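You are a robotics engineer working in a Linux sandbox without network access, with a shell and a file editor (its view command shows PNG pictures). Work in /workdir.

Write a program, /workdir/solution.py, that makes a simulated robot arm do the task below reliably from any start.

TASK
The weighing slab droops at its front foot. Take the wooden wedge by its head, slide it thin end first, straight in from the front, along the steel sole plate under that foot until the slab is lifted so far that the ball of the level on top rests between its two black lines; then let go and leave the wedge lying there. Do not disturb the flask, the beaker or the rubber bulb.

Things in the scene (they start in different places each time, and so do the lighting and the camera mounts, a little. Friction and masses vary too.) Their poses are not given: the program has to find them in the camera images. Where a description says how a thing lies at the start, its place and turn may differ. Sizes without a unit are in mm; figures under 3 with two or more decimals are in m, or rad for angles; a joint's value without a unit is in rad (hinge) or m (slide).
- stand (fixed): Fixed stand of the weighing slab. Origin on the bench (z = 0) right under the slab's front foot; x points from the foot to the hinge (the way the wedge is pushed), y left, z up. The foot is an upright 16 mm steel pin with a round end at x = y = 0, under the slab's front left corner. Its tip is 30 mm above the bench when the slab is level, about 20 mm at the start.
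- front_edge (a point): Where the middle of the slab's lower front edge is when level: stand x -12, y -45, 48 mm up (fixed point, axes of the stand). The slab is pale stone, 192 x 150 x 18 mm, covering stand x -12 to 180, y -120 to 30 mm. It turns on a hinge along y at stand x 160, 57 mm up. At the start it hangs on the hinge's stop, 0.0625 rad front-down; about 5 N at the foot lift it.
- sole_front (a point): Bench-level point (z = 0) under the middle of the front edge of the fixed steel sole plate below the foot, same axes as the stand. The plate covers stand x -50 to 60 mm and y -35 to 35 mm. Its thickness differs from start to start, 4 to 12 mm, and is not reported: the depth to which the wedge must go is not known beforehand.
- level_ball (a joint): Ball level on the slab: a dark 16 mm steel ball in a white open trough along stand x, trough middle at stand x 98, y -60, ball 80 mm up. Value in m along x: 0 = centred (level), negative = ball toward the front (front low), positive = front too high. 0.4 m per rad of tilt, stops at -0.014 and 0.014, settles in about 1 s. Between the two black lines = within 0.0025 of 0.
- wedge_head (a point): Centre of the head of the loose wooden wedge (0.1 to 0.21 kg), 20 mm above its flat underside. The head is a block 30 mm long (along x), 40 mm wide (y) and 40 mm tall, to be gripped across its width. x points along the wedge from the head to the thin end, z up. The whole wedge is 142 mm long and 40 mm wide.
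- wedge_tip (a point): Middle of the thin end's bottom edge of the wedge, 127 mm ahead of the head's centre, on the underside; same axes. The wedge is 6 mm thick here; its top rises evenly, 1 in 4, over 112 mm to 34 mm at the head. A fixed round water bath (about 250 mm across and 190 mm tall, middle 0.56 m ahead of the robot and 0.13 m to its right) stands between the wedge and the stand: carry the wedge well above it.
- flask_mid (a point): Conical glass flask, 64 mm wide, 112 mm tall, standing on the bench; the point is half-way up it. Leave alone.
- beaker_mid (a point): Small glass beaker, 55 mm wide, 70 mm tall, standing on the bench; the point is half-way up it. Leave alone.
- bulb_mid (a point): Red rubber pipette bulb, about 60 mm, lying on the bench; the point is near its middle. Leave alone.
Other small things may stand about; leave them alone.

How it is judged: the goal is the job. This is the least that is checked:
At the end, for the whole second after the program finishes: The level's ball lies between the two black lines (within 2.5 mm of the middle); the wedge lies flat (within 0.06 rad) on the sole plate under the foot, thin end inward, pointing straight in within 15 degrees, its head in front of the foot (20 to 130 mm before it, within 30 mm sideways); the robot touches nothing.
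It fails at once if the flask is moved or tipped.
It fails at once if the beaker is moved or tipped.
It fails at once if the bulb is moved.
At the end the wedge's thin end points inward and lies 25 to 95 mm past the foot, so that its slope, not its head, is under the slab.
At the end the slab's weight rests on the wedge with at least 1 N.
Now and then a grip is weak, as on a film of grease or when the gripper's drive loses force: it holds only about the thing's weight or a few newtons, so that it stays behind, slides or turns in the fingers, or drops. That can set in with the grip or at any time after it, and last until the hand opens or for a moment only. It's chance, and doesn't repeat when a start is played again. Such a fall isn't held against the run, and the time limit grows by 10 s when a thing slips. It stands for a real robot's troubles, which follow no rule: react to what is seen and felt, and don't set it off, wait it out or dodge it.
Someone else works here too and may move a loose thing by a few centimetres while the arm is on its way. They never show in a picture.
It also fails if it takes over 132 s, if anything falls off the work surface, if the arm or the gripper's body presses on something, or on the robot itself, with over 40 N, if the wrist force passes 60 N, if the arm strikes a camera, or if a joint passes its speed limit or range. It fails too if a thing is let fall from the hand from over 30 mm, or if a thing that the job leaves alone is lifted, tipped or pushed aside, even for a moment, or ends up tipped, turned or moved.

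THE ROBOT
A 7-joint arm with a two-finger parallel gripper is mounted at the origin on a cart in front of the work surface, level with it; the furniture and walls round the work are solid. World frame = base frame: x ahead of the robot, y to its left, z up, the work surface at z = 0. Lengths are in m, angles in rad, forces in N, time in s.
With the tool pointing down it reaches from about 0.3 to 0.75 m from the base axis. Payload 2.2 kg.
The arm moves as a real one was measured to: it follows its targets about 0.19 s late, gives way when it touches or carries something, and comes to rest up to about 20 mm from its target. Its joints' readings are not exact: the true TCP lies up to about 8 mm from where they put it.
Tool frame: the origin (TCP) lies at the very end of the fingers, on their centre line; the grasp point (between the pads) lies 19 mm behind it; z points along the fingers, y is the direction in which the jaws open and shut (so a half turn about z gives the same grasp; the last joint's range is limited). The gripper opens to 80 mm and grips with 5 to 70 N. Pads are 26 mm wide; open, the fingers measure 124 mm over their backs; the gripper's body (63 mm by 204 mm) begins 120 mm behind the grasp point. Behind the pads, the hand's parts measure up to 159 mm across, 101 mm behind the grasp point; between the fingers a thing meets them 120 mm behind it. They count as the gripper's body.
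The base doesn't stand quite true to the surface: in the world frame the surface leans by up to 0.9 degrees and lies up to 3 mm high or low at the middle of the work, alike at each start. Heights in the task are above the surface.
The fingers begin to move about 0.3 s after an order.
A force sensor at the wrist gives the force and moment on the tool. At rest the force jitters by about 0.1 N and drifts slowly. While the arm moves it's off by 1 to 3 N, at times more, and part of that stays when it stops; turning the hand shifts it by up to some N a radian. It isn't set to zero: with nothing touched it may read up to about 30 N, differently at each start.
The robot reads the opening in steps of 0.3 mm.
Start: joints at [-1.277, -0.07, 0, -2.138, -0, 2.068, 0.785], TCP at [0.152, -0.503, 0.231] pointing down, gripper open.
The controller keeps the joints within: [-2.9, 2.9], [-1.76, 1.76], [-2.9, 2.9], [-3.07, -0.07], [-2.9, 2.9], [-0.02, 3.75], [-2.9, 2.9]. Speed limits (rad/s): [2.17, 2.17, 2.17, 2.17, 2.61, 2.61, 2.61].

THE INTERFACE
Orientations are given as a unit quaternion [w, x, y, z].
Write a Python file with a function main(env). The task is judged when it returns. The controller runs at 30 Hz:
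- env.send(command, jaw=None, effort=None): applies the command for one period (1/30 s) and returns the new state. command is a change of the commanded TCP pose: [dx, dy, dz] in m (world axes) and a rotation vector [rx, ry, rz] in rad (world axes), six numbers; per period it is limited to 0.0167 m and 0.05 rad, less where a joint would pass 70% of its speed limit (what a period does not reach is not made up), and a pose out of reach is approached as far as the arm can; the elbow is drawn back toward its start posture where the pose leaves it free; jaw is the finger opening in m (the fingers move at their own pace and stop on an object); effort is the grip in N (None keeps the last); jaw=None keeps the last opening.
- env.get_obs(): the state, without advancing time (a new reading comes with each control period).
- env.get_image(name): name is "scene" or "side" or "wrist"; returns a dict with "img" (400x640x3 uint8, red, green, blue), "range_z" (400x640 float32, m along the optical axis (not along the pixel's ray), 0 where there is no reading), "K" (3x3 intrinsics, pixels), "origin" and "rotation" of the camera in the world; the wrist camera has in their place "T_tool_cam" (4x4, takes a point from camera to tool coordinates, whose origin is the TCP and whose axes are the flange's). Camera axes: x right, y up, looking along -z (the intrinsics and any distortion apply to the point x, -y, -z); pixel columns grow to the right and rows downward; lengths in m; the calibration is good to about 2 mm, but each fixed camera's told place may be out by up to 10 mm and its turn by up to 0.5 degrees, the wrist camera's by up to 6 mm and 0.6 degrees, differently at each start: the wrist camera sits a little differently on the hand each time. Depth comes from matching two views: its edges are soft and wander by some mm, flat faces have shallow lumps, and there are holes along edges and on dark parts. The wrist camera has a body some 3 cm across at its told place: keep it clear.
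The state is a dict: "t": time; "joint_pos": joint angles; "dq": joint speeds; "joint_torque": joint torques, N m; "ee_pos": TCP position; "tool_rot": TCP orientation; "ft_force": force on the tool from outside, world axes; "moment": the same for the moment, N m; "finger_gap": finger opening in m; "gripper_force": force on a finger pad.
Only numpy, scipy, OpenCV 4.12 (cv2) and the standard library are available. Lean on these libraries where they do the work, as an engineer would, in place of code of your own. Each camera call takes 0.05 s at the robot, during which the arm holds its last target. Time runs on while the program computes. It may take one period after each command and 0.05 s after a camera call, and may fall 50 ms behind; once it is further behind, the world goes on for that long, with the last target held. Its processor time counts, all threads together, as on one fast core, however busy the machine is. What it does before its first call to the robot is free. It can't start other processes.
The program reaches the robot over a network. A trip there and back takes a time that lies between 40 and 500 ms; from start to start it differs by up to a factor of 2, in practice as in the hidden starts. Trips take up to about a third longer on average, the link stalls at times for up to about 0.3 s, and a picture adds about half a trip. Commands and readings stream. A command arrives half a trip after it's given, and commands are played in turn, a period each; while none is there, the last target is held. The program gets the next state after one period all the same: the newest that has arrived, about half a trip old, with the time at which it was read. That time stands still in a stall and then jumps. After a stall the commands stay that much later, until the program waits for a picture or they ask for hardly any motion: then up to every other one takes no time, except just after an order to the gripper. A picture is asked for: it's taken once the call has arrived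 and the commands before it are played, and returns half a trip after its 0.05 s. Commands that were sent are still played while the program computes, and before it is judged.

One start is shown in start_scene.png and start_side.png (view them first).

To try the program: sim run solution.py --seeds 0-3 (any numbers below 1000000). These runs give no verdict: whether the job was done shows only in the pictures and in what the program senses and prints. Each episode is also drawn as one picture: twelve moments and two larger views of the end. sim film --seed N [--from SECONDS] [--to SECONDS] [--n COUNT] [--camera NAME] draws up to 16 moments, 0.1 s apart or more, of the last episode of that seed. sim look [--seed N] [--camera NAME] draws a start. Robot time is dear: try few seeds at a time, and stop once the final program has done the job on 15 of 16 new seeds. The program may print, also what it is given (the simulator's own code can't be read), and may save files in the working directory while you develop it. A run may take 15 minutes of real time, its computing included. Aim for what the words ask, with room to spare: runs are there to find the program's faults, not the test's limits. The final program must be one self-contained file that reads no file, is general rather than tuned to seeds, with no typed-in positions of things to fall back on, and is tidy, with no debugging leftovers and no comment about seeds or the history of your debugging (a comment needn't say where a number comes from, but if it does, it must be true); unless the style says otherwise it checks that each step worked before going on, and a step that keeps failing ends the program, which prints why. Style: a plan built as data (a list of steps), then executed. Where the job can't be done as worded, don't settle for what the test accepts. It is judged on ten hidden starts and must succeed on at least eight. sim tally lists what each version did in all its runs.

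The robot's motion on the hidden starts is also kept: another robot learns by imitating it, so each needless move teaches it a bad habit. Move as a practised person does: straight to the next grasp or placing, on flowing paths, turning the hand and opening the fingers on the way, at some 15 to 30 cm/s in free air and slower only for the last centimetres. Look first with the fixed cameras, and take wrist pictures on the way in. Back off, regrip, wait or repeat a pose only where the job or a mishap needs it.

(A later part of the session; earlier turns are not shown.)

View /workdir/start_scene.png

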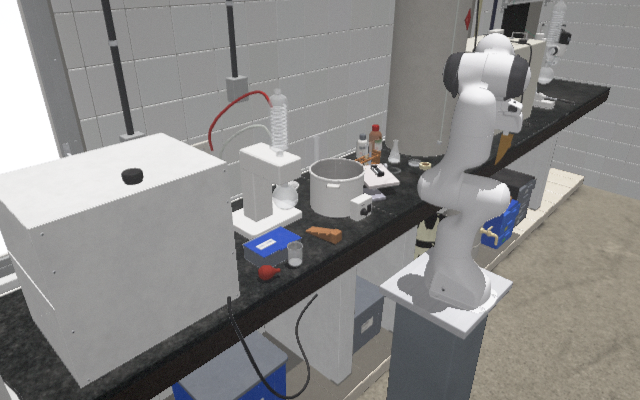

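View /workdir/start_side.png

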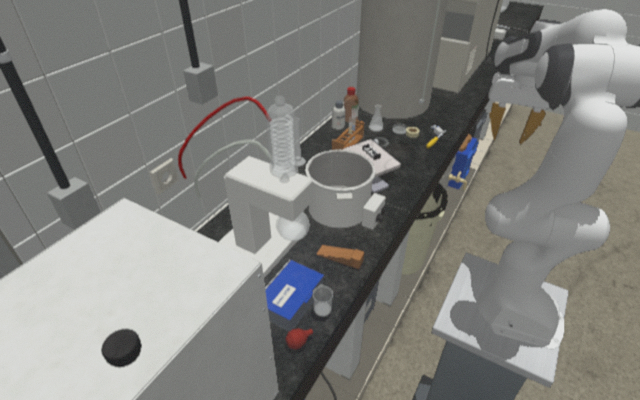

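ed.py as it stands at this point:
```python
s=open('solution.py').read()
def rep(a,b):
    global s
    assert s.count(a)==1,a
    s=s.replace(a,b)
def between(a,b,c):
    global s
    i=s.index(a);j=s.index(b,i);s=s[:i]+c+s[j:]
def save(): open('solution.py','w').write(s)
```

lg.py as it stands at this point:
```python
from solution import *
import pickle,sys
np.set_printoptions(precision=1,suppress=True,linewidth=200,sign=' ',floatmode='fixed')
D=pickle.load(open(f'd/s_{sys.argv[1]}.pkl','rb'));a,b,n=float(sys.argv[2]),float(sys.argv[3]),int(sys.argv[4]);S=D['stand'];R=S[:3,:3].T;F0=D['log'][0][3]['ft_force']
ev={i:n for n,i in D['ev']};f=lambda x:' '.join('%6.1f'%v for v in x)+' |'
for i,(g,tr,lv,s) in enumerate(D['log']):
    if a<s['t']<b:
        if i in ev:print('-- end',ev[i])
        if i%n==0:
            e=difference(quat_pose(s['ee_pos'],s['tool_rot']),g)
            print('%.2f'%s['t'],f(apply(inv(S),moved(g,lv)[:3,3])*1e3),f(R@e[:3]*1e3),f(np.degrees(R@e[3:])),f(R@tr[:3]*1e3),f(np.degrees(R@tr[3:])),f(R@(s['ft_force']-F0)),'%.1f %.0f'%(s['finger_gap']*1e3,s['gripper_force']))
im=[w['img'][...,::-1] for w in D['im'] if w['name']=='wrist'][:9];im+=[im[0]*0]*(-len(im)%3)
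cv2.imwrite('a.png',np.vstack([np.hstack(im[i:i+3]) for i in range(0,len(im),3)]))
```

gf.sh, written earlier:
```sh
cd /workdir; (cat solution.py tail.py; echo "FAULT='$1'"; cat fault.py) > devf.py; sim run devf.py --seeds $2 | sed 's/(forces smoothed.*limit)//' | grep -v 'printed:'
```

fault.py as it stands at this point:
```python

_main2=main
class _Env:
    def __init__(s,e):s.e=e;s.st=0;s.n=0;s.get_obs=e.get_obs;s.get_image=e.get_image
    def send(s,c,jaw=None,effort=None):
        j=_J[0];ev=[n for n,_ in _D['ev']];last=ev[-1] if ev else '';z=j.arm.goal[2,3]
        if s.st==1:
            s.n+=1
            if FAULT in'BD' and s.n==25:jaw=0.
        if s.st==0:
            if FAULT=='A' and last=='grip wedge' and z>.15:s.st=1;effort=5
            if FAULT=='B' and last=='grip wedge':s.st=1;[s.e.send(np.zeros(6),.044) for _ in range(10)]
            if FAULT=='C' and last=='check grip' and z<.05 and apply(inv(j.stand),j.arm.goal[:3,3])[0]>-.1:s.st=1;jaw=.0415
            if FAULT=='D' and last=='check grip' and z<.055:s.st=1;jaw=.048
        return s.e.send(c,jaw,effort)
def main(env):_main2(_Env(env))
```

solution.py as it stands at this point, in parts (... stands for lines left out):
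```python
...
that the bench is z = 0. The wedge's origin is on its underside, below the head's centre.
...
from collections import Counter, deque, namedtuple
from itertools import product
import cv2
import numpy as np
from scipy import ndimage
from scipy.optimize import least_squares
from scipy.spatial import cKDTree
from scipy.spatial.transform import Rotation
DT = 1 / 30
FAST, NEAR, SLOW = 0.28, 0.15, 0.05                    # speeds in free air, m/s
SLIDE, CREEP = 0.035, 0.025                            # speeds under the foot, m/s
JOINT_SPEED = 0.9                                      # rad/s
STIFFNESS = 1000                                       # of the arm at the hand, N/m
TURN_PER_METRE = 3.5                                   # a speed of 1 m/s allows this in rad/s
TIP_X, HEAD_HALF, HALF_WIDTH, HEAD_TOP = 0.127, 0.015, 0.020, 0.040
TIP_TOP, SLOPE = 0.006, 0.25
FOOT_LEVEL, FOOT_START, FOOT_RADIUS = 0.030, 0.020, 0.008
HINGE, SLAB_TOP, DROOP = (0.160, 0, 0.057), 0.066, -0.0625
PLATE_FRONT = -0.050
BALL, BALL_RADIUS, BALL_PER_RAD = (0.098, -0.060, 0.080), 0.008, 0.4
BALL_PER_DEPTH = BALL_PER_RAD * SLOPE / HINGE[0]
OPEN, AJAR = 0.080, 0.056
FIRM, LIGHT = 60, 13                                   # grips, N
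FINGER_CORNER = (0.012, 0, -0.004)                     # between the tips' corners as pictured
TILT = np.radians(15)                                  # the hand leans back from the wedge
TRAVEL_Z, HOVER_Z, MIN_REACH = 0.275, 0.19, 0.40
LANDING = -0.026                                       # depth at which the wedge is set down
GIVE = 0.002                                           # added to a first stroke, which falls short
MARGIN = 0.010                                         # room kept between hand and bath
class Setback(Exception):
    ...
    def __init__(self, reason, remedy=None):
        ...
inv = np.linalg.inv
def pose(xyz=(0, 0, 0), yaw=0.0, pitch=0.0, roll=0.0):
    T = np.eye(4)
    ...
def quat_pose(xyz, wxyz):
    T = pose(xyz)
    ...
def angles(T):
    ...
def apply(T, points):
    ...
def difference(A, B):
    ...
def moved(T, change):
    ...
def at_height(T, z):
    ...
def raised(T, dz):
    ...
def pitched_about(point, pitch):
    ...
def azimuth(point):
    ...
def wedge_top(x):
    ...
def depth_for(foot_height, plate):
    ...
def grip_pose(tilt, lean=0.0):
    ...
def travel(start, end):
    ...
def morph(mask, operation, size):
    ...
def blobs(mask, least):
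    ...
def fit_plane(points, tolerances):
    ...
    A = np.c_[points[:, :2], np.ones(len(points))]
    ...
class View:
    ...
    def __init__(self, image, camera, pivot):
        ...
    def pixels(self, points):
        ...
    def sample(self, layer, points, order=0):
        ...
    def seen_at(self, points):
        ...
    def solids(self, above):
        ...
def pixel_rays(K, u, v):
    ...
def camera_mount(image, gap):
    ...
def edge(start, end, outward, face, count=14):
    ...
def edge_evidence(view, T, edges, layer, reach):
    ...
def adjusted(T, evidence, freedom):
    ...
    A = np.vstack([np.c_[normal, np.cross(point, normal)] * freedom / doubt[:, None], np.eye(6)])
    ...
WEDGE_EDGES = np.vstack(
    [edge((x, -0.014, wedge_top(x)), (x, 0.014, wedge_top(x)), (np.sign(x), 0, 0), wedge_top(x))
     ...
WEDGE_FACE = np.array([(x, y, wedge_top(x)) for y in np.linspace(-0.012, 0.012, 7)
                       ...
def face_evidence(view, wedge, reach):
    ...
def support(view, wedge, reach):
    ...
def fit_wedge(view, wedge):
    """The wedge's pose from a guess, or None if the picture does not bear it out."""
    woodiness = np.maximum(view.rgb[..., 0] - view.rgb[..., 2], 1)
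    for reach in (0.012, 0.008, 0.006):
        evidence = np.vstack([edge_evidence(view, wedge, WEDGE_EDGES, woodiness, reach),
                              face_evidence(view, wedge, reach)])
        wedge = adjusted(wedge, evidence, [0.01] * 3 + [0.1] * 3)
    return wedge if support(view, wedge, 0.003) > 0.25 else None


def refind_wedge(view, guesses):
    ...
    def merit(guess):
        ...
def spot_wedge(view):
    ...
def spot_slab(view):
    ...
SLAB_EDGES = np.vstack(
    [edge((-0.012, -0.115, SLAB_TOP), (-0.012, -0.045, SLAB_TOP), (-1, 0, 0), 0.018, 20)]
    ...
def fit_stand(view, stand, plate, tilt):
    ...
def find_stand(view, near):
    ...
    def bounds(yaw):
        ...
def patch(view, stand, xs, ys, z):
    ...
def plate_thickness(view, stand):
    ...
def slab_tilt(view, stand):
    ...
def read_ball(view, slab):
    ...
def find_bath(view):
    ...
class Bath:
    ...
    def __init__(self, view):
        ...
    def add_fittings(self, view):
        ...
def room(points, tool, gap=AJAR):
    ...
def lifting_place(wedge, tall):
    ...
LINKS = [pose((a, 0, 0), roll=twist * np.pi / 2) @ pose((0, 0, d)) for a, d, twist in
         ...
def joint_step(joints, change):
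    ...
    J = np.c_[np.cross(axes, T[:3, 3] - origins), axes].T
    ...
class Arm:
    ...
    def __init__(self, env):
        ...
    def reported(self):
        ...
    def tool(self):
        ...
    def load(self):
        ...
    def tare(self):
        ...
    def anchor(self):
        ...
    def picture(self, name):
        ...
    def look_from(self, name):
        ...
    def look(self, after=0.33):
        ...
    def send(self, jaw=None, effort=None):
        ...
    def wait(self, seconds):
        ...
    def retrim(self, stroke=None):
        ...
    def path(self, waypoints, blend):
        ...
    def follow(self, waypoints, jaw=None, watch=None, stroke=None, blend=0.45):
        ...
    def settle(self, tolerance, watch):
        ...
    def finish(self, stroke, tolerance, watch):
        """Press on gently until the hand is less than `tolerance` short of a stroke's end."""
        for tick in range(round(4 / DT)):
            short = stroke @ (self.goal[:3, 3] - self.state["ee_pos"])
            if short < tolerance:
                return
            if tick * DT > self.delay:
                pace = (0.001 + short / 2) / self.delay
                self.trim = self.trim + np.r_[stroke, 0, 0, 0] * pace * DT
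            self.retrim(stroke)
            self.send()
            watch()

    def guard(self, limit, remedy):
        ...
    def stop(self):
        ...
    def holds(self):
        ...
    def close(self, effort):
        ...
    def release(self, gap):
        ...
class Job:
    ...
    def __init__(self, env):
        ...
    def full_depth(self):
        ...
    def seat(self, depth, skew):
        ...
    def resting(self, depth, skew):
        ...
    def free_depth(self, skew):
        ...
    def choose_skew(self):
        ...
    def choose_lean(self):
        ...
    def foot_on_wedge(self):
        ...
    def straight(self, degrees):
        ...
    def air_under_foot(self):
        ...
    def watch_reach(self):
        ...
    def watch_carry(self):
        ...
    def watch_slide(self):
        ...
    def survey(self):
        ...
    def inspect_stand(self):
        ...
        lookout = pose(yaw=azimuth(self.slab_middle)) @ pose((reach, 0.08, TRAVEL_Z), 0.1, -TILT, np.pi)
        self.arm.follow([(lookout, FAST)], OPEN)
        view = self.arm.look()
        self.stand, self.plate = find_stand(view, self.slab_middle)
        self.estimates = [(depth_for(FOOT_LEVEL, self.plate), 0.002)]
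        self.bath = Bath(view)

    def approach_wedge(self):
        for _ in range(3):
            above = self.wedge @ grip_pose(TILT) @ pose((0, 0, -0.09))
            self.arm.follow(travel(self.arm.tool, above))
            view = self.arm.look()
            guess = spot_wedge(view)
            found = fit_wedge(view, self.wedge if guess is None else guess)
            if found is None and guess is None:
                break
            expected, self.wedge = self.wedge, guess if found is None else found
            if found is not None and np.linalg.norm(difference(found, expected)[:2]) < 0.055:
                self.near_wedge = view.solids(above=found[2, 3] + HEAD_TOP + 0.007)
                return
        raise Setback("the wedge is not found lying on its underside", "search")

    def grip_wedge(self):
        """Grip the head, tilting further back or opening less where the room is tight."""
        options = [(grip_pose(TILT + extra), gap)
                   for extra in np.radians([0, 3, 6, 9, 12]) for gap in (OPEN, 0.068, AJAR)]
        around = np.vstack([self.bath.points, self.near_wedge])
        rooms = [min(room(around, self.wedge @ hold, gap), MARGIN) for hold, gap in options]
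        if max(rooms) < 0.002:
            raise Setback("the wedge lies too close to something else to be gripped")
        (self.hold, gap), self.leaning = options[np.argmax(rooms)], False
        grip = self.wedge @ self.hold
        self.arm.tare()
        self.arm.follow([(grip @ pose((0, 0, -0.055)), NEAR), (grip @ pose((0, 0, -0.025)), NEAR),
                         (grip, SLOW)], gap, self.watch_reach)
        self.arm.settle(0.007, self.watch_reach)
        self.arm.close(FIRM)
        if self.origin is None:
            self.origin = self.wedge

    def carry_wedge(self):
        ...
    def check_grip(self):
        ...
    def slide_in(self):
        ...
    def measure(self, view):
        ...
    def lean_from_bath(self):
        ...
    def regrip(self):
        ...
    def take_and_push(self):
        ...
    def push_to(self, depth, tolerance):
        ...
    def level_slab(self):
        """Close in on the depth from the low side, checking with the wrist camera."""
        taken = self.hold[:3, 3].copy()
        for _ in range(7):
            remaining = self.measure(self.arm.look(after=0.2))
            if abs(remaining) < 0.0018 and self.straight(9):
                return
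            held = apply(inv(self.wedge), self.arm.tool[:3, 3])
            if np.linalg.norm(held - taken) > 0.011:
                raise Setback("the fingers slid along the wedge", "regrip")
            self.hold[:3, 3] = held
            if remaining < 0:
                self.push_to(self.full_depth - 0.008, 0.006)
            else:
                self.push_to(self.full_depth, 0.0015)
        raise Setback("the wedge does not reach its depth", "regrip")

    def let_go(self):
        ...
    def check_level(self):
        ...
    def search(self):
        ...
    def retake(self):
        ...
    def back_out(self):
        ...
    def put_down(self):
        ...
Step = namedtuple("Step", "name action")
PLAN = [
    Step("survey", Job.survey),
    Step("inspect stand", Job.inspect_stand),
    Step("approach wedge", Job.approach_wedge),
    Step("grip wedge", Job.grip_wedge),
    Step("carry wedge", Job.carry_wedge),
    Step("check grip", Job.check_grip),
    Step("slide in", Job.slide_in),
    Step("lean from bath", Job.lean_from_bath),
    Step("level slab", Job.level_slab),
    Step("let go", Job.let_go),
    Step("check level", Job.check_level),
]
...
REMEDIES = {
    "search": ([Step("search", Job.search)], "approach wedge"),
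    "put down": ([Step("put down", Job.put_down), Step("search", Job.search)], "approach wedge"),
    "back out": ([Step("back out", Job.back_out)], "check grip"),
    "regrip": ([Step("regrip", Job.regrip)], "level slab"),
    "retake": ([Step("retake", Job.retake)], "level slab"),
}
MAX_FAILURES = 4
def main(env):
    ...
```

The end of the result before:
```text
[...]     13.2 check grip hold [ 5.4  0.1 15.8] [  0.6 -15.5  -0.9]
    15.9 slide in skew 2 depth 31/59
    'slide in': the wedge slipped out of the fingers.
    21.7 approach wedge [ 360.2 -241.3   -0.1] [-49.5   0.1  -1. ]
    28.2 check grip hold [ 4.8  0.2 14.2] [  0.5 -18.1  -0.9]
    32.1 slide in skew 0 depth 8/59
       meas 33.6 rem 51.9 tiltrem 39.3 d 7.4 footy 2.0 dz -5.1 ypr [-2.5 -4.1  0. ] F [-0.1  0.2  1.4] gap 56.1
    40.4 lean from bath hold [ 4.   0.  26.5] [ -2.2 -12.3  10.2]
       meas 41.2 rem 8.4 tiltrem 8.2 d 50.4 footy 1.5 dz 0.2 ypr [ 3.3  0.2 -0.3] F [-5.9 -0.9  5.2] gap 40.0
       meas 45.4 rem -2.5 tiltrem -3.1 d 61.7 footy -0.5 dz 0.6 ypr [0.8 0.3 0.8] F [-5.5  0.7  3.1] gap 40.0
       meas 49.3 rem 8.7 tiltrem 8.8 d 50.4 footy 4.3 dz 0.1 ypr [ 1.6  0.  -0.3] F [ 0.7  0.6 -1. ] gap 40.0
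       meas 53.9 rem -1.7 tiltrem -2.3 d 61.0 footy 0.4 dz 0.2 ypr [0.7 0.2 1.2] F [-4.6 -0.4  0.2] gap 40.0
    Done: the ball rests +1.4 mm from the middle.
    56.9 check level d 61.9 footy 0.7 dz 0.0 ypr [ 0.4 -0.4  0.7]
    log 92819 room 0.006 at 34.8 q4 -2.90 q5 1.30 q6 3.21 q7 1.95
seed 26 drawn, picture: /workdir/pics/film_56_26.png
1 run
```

```bash
cd /workdir; python3 - <<'E'
from ed import *
rep("pace = (0.001 + short / 2) / self.delay","pace = (0.001 + short / 3) / self.delay")
rep("self.push_to(self.full_depth, 0.0015)","self.push_to(self.full_depth, 0.0024)")
rep("abs(remaining) < 0.0018","abs(remaining) < 0.0021")
rep("support(view, wedge, 0.003) > 0.25","support(view, wedge, 0.003) > 0.28")
between("    def approach_wedge","    def grip_wedge",'''    def approach_wedge(self):
        """Stop just above the head and look again, since someone may have moved the wedge."""
        for _ in range(3):
            above = self.wedge @ grip_pose(TILT) @ pose((0, 0, -0.09))
            self.arm.follow(travel(self.arm.tool, above))
            view = self.arm.look()
            guess = spot_wedge(view)
            guess = self.wedge if guess is None else guess
            found = fit_wedge(view, guess)
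            shift = np.linalg.norm(difference(guess, self.wedge)[:2])
            if found is not None and shift < 0.06:
                self.wedge = found
                self.near_wedge = view.solids(above=found[2, 3] + HEAD_TOP + 0.007)
                return
            if shift < 0.005:
                break
            self.wedge = guess
        raise Setback("the wedge is not found lying on its underside", "search")

''')
save()
t=open('fault.py').read()
t=t.replace("if FAULT in'BD' and s.n==25","if FAULT in'BDA' and s.n==25").replace("s.st=1;effort=5","s.st=1;jaw=.0399;effort=5")
t+='''
_gw=PLAN[3].action;_once=[]
def _g(j):
    if not _once and FAULT in'EF':
        _once.append(1);j.wedge=j.wedge@pose((.022,0,0) if FAULT=='E' else (0,.033,0))
    _gw(j)
PLAN[3]=PLAN[3]._replace(action=_g)
'''
open('fault.py','w').write(t)
E
sh gf.sh A 33; sh gf.sh E 34; sh gf.sh F 35
```

```text
seed 33: ran (30.18 s)
  peaks : {'wrist_N': 2.26, 'joint_speed': 0.41}; upsets: ['wedge was moved 18 mm at 5.2 s']
    2.9 inspect stand [ 457.9 -373.1] -38 t 9.7 delay 0.51
    6.1 approach wedge [452.1  66.4  -0.3] [-18.7   0.1   0.2]
    'carry wedge': the wedge slipped out of the fingers.
    'search': no camera shows the wedge on the bench.
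    'search': no camera shows the wedge on the bench.
    'search': no camera shows the wedge on the bench.
    Giving up: 'search' keeps failing: no camera shows the wedge on the bench.
    log 107585 room 0.020 at 0.4 q4 -2.86 q5 0.85 q6 2.95 q7 2.01
seed 33 drawn, picture: /workdir/pics/film_57_33.png
1 run
seed 34: ran (48.69 s, 0.12 s of it while the program computed)
  peaks : {'wrist_N': 4.72, 'joint_speed': 0.37}
    3.3 inspect stand [ 461.3 -393.1] -28 t 11.0 delay 0.62
    7.0 approach wedge [447.   92.8  -0.3] [15.2 -0.3 -0.5]
    15.1 check grip hold [ 4.  0. 13.] [  0. -15.  -0.]
    'check grip': the wedge has shifted in the fingers.
    28.0 approach wedge [445.4  74.7  -0.1] [-8.9 -0.2 -0.9]
    36.2 check grip hold [ 3.9 -0.2 16.9] [  0.3 -15.8  -0.5]
    40.7 slide in skew 0 depth 53/51
       meas 41.8 rem 5.0 tiltrem 4.8 d 45.9 footy 3.9 dz 0.2 ypr [-2.   0.1 -0.5] F [-3.8 -0.2  1.9] gap 37.8
       meas 43.8 rem -0.8 tiltrem -0.7 d 52.0 footy 1.4 dz 0.0 ypr [-1.   0.1  0.5] F [-3.8 -0.2  1.6] gap 37.8
    Done: the ball rests +0.0 mm from the middle.
    47.1 check level d 52.8 footy 0.8 dz -0.1 ypr [-0.2  0.3  0.1]
    log 112480 room 0.020 at 0.6 q4 -2.87 q5 0.85 q6 3.07 q7 1.86
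seed 34 drawn, picture: /workdir/pics/film_58_34.png
1 run
seed 35: ran (100.45 s, 0.33 s of it while the program computed)
  peaks : {'wrist_N': 35.7, 'joint_speed': 0.7}; upsets: ['wedge was moved 22 mm at 4.7 s']
    3.0 inspect stand [ 499.1 -304.3] -21 t 7.6 delay 0.47
    6.0 approach wedge [452.5  50.5   0. ] [26.4 -0.  -0. ]
    'grip wedge': the hand met something in its way.
    13.4 approach wedge [469.5  54.5  -0.1] [28.5 -0.1 -0.9]
    23.7 check grip hold [ 1.2  0.5 15.8] [ -0.3 -26.6  -1.5]
    28.9 slide in skew 0 depth 67/65
       meas 29.5 rem 6.5 tiltrem 6.3 d 58.7 footy -2.8 dz -0.1 ypr [-3.2 -0.2 -0.3] F [-4.6  0.6  2.1] gap 37.5
       meas 31.2 rem -0.3 tiltrem -1.9 d 65.1 footy -1.0 dz -0.1 ypr [-1.2 -0.5  0.1] F [-4.3  1.3  2.1] gap 37.5
    36.0 check level d 67.9 footy -1.0 dz -0.1 ypr [ 0.3 -0.5  0.1]
    'check level': the wedge has not stayed under the foot.
    43.6 approach wedge [ 546.6 -298.6    0. ] [168.5   0.    0. ]
    'approach wedge': the wedge is not found lying on its underside.
    'search': the wedge already lies under the slab.
       meas 54.3 rem -2.6 tiltrem -2.7 d 67.3 footy -1.1 dz -0.2 ypr [ 5.1 -0.   0.5] F [-4.4  4.5  4.9] gap 38.4
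       meas 58.0 rem 4.8 tiltrem 5.0 d 60.3 footy 4.0 dz 0.1 ypr [2.3 0.2 0.6] F [-0.4  4.   1. ] gap 38.4
       meas 63.2 rem 4.8 tiltrem 5.3 d 60.4 footy 3.7 dz -0.1 ypr [ 0.7  0.2 -0.1] F [-5.1  0.1  1.3] gap 38.4
       meas 65.9 rem 2.9 tiltrem 1.9 d 62.2 footy -1.3 dz -0.1 ypr [0.8 0.2 0.8] F [-7.2  2.1  1.4] gap 38.4
       meas 67.2 rem 0.2 tiltrem -0.7 d 64.7 footy -1.4 dz 0.0 ypr [ 1.3  0.2 -0.1] F [-7.3  3.2  1.6] gap 38.4
    69.9 check level d 68.7 footy 0.7 dz -13.8 ypr [-1.4  0.  -2.9]
    'check level': the ball rests -20.6 mm off the middle.
    'level slab': the wedge is not seen between the fingers.
    86.9 approach wedge [ 555.7 -275.6    0. ] [-164.3    0.     0. ]
    'approach wedge': the wedge is not found lying on its underside.
    94.6 approach wedge [ 402.1 -316.2    0. ] [13.6  0.   0. ]
    'approach wedge': the wedge is not found lying on its underside.
    98.9 approach wedge [ 401.5 -316.4    0. ] [14.  0.  0.]
    Giving up: 'approach wedge' keeps failing: the wedge is not found lying on its underside.
    log 98582 room 0.000 at 42.7 q4 -3.00 q5 1.96 q6 3.46 q7 2.87
seed 35 drawn, picture: /workdir/pics/film_59_35.png
1 run
```

```bash
cd /workdir; python3 lg.py 98582 31 36 6 | cut -c1-200; python3 - <<'E'
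import pickle,numpy as np,cv2
D=pickle.load(open('d/s_98582.pkl','rb'))
for l in D['log'][::12]:
    s=l[3]
    if 13<s['t']<36:print(round(s['t'],1),s['joint_pos'].round(2),np.degrees(l[1][3:]).round(1))
W=[w for w in D['im'] if w['name']=='wrist'];im=[]
for w in W[3:15]:
    a=w['img'][...,::-1].copy();cv2.putText(a,'%.1f'%w['obs']['t'],(5,25),0,.8,(0,255,0),2);im.append(a)
cv2.imwrite('a.png',np.vstack([np.hstack(im[i:i+3]) for i in range(0,12,3)]))
E
```

View /workdir/a.png

View /workdir/pics/film_57_33.png

```text
-- end level slab
31.37  -53.4   15.2   23.7 |    0.0   -0.0    0.0 |   -0.0   -0.0    0.0 |    5.0   -2.8    9.9 |   -1.0   -0.6   -5.4 |   -5.1    1.6    1.1 | 37.5 60
31.56  -53.4   15.2   23.7 |    0.1   -0.0    0.0 |   -0.0   -0.0    0.0 |    2.3   -1.9    9.9 |   -1.0   -0.6   -5.4 |   -5.3    1.7    1.1 | 37.5 60
31.74  -53.4   15.2   23.7 |    0.7   -0.4    0.1 |   -0.1   -0.0    0.0 |    2.3   -1.9    9.9 |   -1.0   -0.6   -5.4 |   -3.2    1.4   -0.5 | 38.1 24
31.96  -54.5   15.2   25.9 |    2.9   -2.5   -1.7 |   -0.3   -0.1   -0.1 |    2.8   -1.5    9.8 |   -0.9   -0.6   -5.4 |   -0.7    0.4   -0.5 | 56.4 0
32.14  -62.6   15.8   42.1 |   11.8   -3.1  -17.5 |   -0.3   -0.2   -0.1 |    1.4   -0.5    9.5 |   -0.8   -0.5   -5.3 |   -0.8    0.6   -0.1 | 59.9 0
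32.37  -69.8   16.3   56.4 |   19.7   -2.8  -31.4 |   -0.2   -0.3   -0.1 |    0.4   -0.1    9.2 |   -0.8   -0.4   -5.3 |   -0.7    0.3    0.1 | 59.9 0
32.53  -72.7   16.5   62.2 |   24.7   -1.1  -33.7 |    0.2   -0.7    0.1 |   -0.5   -0.6    8.6 |   -0.9   -0.3   -5.3 |   -0.6   -0.1   -0.3 | 59.9 0
32.74  -74.3   16.7   65.5 |   24.9    3.7  -21.6 |    0.7   -1.3    1.8 |   -3.0   -2.0    7.0 |   -1.1    0.0   -5.7 |   -0.8    0.2    0.2 | 59.9 0
32.96  -75.7   16.8   68.1 |   19.4    1.0   -9.3 |    0.7   -1.4    1.7 |   -6.3   -2.6    5.7 |   -1.3    0.4   -5.7 |   -0.5   -0.1    0.7 | 59.9 0
33.17  -76.9   16.9   70.5 |   14.7   -0.8   -6.8 |    0.6   -1.1    1.4 |   -8.2   -1.6    4.9 |   -1.4    0.6   -5.7 |   -0.7    0.5   -0.6 | 59.9 0
33.38  -78.0   16.9   72.9 |   10.7    0.2   -6.1 |    0.5   -0.7    1.4 |   -8.0   -1.1    4.9 |   -1.4    0.6   -5.7 |   -0.4    0.7    0.2 | 59.9 0
33.56  -79.2   17.0   75.3 |    7.0   -0.2   -5.8 |    0.2   -0.4    1.3 |   -8.2   -1.8    4.7 |   -1.4    0.6   -5.7 |   -0.7    0.1    0.0 | 59.9 0
33.75  -80.1   17.1   78.3 |    4.2   -0.8   -6.6 |   -0.1   -0.2    1.2 |   -9.0   -1.8    4.4 |   -1.4    0.8   -5.7 |   -0.5    0.2   -0.1 | 59.9 0
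33.98  -80.3   17.1   83.3 |    0.8   -2.1   -9.9 |   -0.7    0.1    1.1 |   -8.7   -0.9    4.6 |   -1.2    0.7   -5.7 |   -0.7    0.5   -0.3 | 59.9 0
34.13  -80.1   17.0   94.3 |   -2.8   -3.7  -20.9 |   -1.2    0.4    1.0 |   -7.3    0.2    5.2 |   -0.9    0.6   -5.7 |   -0.7    0.4   -0.2 | 59.9 0
34.37  -74.7   15.0  110.5 |  -13.0   -1.4  -37.6 |   -1.7    0.1    0.9 |   -4.9    1.2    6.3 |   -0.4    0.2   -5.7 |   -0.8    0.7   -0.4 | 59.9 0
34.54  -58.3    8.8  125.8 |  -30.5    6.2  -50.0 |   -2.1   -2.6    1.0 |   -2.6    1.0    7.0 |   -0.2   -0.2   -5.7 |   -0.8    0.8   -0.1 | 59.9 0
34.76  -36.5    0.7  144.1 |  -47.4   13.9  -55.9 |   -2.3   -6.1    0.3 |   -2.3    0.9    6.2 |   -0.1   -0.5   -5.7 |   -1.5    1.2   -0.5 | 59.9 0
34.98  -19.8   -5.6  158.1 |  -47.5    9.8  -47.8 |   -2.1   -8.2   -1.0 |   -4.4    2.9    6.5 |    0.0   -0.9   -5.6 |   -1.4    0.9   -0.8 | 59.9 0
35.16  -17.5   -6.5  160.0 |  -29.9    3.6  -29.7 |   -0.9   -6.4   -1.3 |   -4.4    5.1    8.1 |    0.1   -0.7   -5.3 |   -0.3    0.1   -0.2 | 59.9 0
-- end let go
35.33  -17.5   -6.5  160.0 |  -11.6   -1.0  -13.8 |    0.2   -3.8   -1.2 |   -4.4    5.1    8.1 |    0.1   -0.7   -5.3 |    0.7   -0.4    0.0 | 59.9 0
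13.7 [ 0.08 -0.24  0.02 -2.79  0.19  2.78  0.27] [-0.6  0.5  1.1]
14.1 [ 0.09 -0.23  0.   -2.79  0.2   2.8   0.24] [-0.6  0.5  1. ]
14.5 [ 0.3  -0.18 -0.18 -2.84  0.55  3.   -0.11] [-1.   0.8  0.8]
14.9 [ 0.53 -0.15 -0.34 -2.85  0.87  3.08 -0.39] [-1.1  0.3  0.7]
15.3 [ 0.65 -0.14 -0.43 -2.83  1.15  3.1  -0.64] [-1.1  0.1  0.6]
15.7 [ 0.68 -0.08 -0.44 -2.76  1.46  3.1  -0.94] [-1.2  0.1  0.6]
16.1 [ 0.67  0.03 -0.4  -2.68  1.68  3.08 -1.12] [-0.5  0.1  0.8]
16.5 [ 0.63  0.13 -0.37 -2.61  1.82  3.05 -1.25] [-0.1 -0.2  0.6]
16.8 [ 0.61  0.15 -0.36 -2.59  1.85  3.03 -1.28] [ 0.  -0.3  0.6]
17.3 [ 0.59  0.15 -0.35 -2.59  1.87  3.03 -1.3 ] [ 0.  -0.3  0.6]
17.7 [ 0.58  0.15 -0.33 -2.58  1.87  3.03 -1.31] [ 0.  -0.3  0.6]
18.1 [ 0.57  0.15 -0.32 -2.58  1.87  3.03 -1.31] [ 0.3 -0.5  0.6]
18.4 [ 0.56  0.15 -0.32 -2.58  1.87  3.03 -1.31] [ 0.5 -0.7  0.6]
18.8 [ 0.55  0.15 -0.3  -2.58  1.85  3.03 -1.31] [ 0.6 -0.7  0.5]
19.3 [ 0.54  0.09 -0.23 -2.59  1.81  3.15 -1.08] [ 0.7 -0.6  1.9]
19.7 [ 0.57  0.06 -0.19 -2.59  1.95  3.25 -1.02] [ 0.6 -0.5  2.4]
20.0 [ 0.58  0.04 -0.18 -2.61  1.82  3.27 -0.86] [ 0.5 -0.8  0.4]
20.5 [ 0.31  0.    0.12 -2.75  1.28  3.3  -0.26] [ 0.6 -0.9 -0.1]
20.8 [-0.14 -0.05  0.55 -2.81  1.02  3.3   0.02] [-0.1 -0.9 -2.8]
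21.2 [-0.31 -0.19  0.68 -2.86  0.87  3.19  0.2 ] [-0.3 -0.5 -5. ]
21.7 [-0.41 -0.45  0.75 -2.86  0.74  2.92  0.4 ] [-0.8 -0.5 -5.6]
22.1 [-0.42 -0.74  0.61 -2.82  0.59  2.6   0.49] [-0.9 -0.5 -5.7]
22.4 [-0.48 -0.86  0.41 -2.84  0.46  2.48  0.49] [-0.9 -0.4 -5.7]
22.9 [-0.62 -0.87  0.21 -2.88  0.36  2.48  0.38] [-1.  -0.3 -5.6]
23.8 [-0.69 -0.66  0.07 -2.95  0.35  2.73  0.24] [-1.6 -0.4 -5.1]
24.2 [-0.69 -0.66  0.07 -2.95  0.35  2.73  0.24] [-1.6 -0.4 -5.1]
24.6 [-0.67 -0.57  0.08 -2.98  0.36  2.87  0.24] [-1.3 -0.3 -4.9]
25.0 [-0.45 -0.28 -0.06 -3.    0.46  3.17  0.17] [-1.1 -0.2 -4.9]
25.4 [-0.09 -0.19 -0.43 -3.    0.47  3.28  0.15] [-1.4 -0.4 -5. ]
25.8 [ 0.32 -0.12 -0.94 -3.    0.14  3.37  0.35] [-1.3 -0.5 -5.7]
26.2 [ 0.5  -0.01 -1.25 -2.98 -0.4   3.43  0.8 ] [-1.7 -0.3 -5.7]
26.6 [ 0.38  0.07 -1.15 -2.93 -0.55  3.44  0.96] [-1.3 -0.5 -5.7]
27.0 [ 0.22  0.1  -1.   -2.89 -0.64  3.45  1.05] [-0.9 -0.7 -5.7]
27.4 [ 0.07  0.14 -0.84 -2.85 -0.68  3.46  1.1 ] [-0.6 -0.9 -5.7]
27.8 [-0.08  0.16 -0.68 -2.81 -0.68  3.46  1.11] [-0.3 -1.  -5.7]
28.2 [-0.22  0.17 -0.54 -2.79 -0.68  3.46  1.11] [-0.3 -0.9 -5.7]
28.6 [-0.34  0.18 -0.4  -2.76 -0.65  3.44  1.11] [-0.6 -0.7 -5.7]
29.0 [-0.4   0.2  -0.31 -2.73 -0.59  3.42  1.08] [-0.8 -0.6 -5.6]
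29.9 [-0.45  0.2  -0.23 -2.72 -0.49  3.41  1.01] [-1.3 -0.2 -5.2]
30.3 [-0.51  0.2  -0.17 -2.72 -0.49  3.41  0.98] [-1.3 -0.2 -5.2]
30.7 [-0.65  0.21 -0.06 -2.7  -0.5   3.39  0.95] [-1.3 -0.2 -5.3]
31.6 [-0.68  0.21 -0.02 -2.7  -0.47  3.39  0.92] [-1.2 -0.2 -5.4]
32.0 [-0.68  0.21 -0.01 -2.7  -0.43  3.39  0.88] [-1.1 -0.2 -5.4]
32.4 [-0.7   0.21  0.02 -2.7  -0.4   3.39  0.86] [-0.9 -0.2 -5.3]
32.7 [-0.99  0.17  0.27 -2.7  -0.56  3.35  0.94] [-1.   0.4 -5.7]
33.2 [-1.54  0.11  0.77 -2.72 -0.76  3.29  1.08] [-1.1  1.  -5.7]
33.6 [-1.97  0.1   1.18 -2.73 -0.83  3.25  1.14] [-1.2  1.1 -5.7]
34.0 [-2.26  0.1   1.45 -2.74 -0.93  3.22  1.22] [-0.9  1.1 -5.7]
34.4 [-2.42  0.12  1.61 -2.74 -1.02  3.18  1.29] [-0.3  0.4 -5.7]
34.8 [-2.55  0.25  1.75 -2.71 -1.07  3.02  1.32] [-0.2 -0.5 -5.7]
35.2 [-2.44  0.44  1.74 -2.55 -0.88  2.72  1.15] [-0.1 -0.7 -5.3]
```

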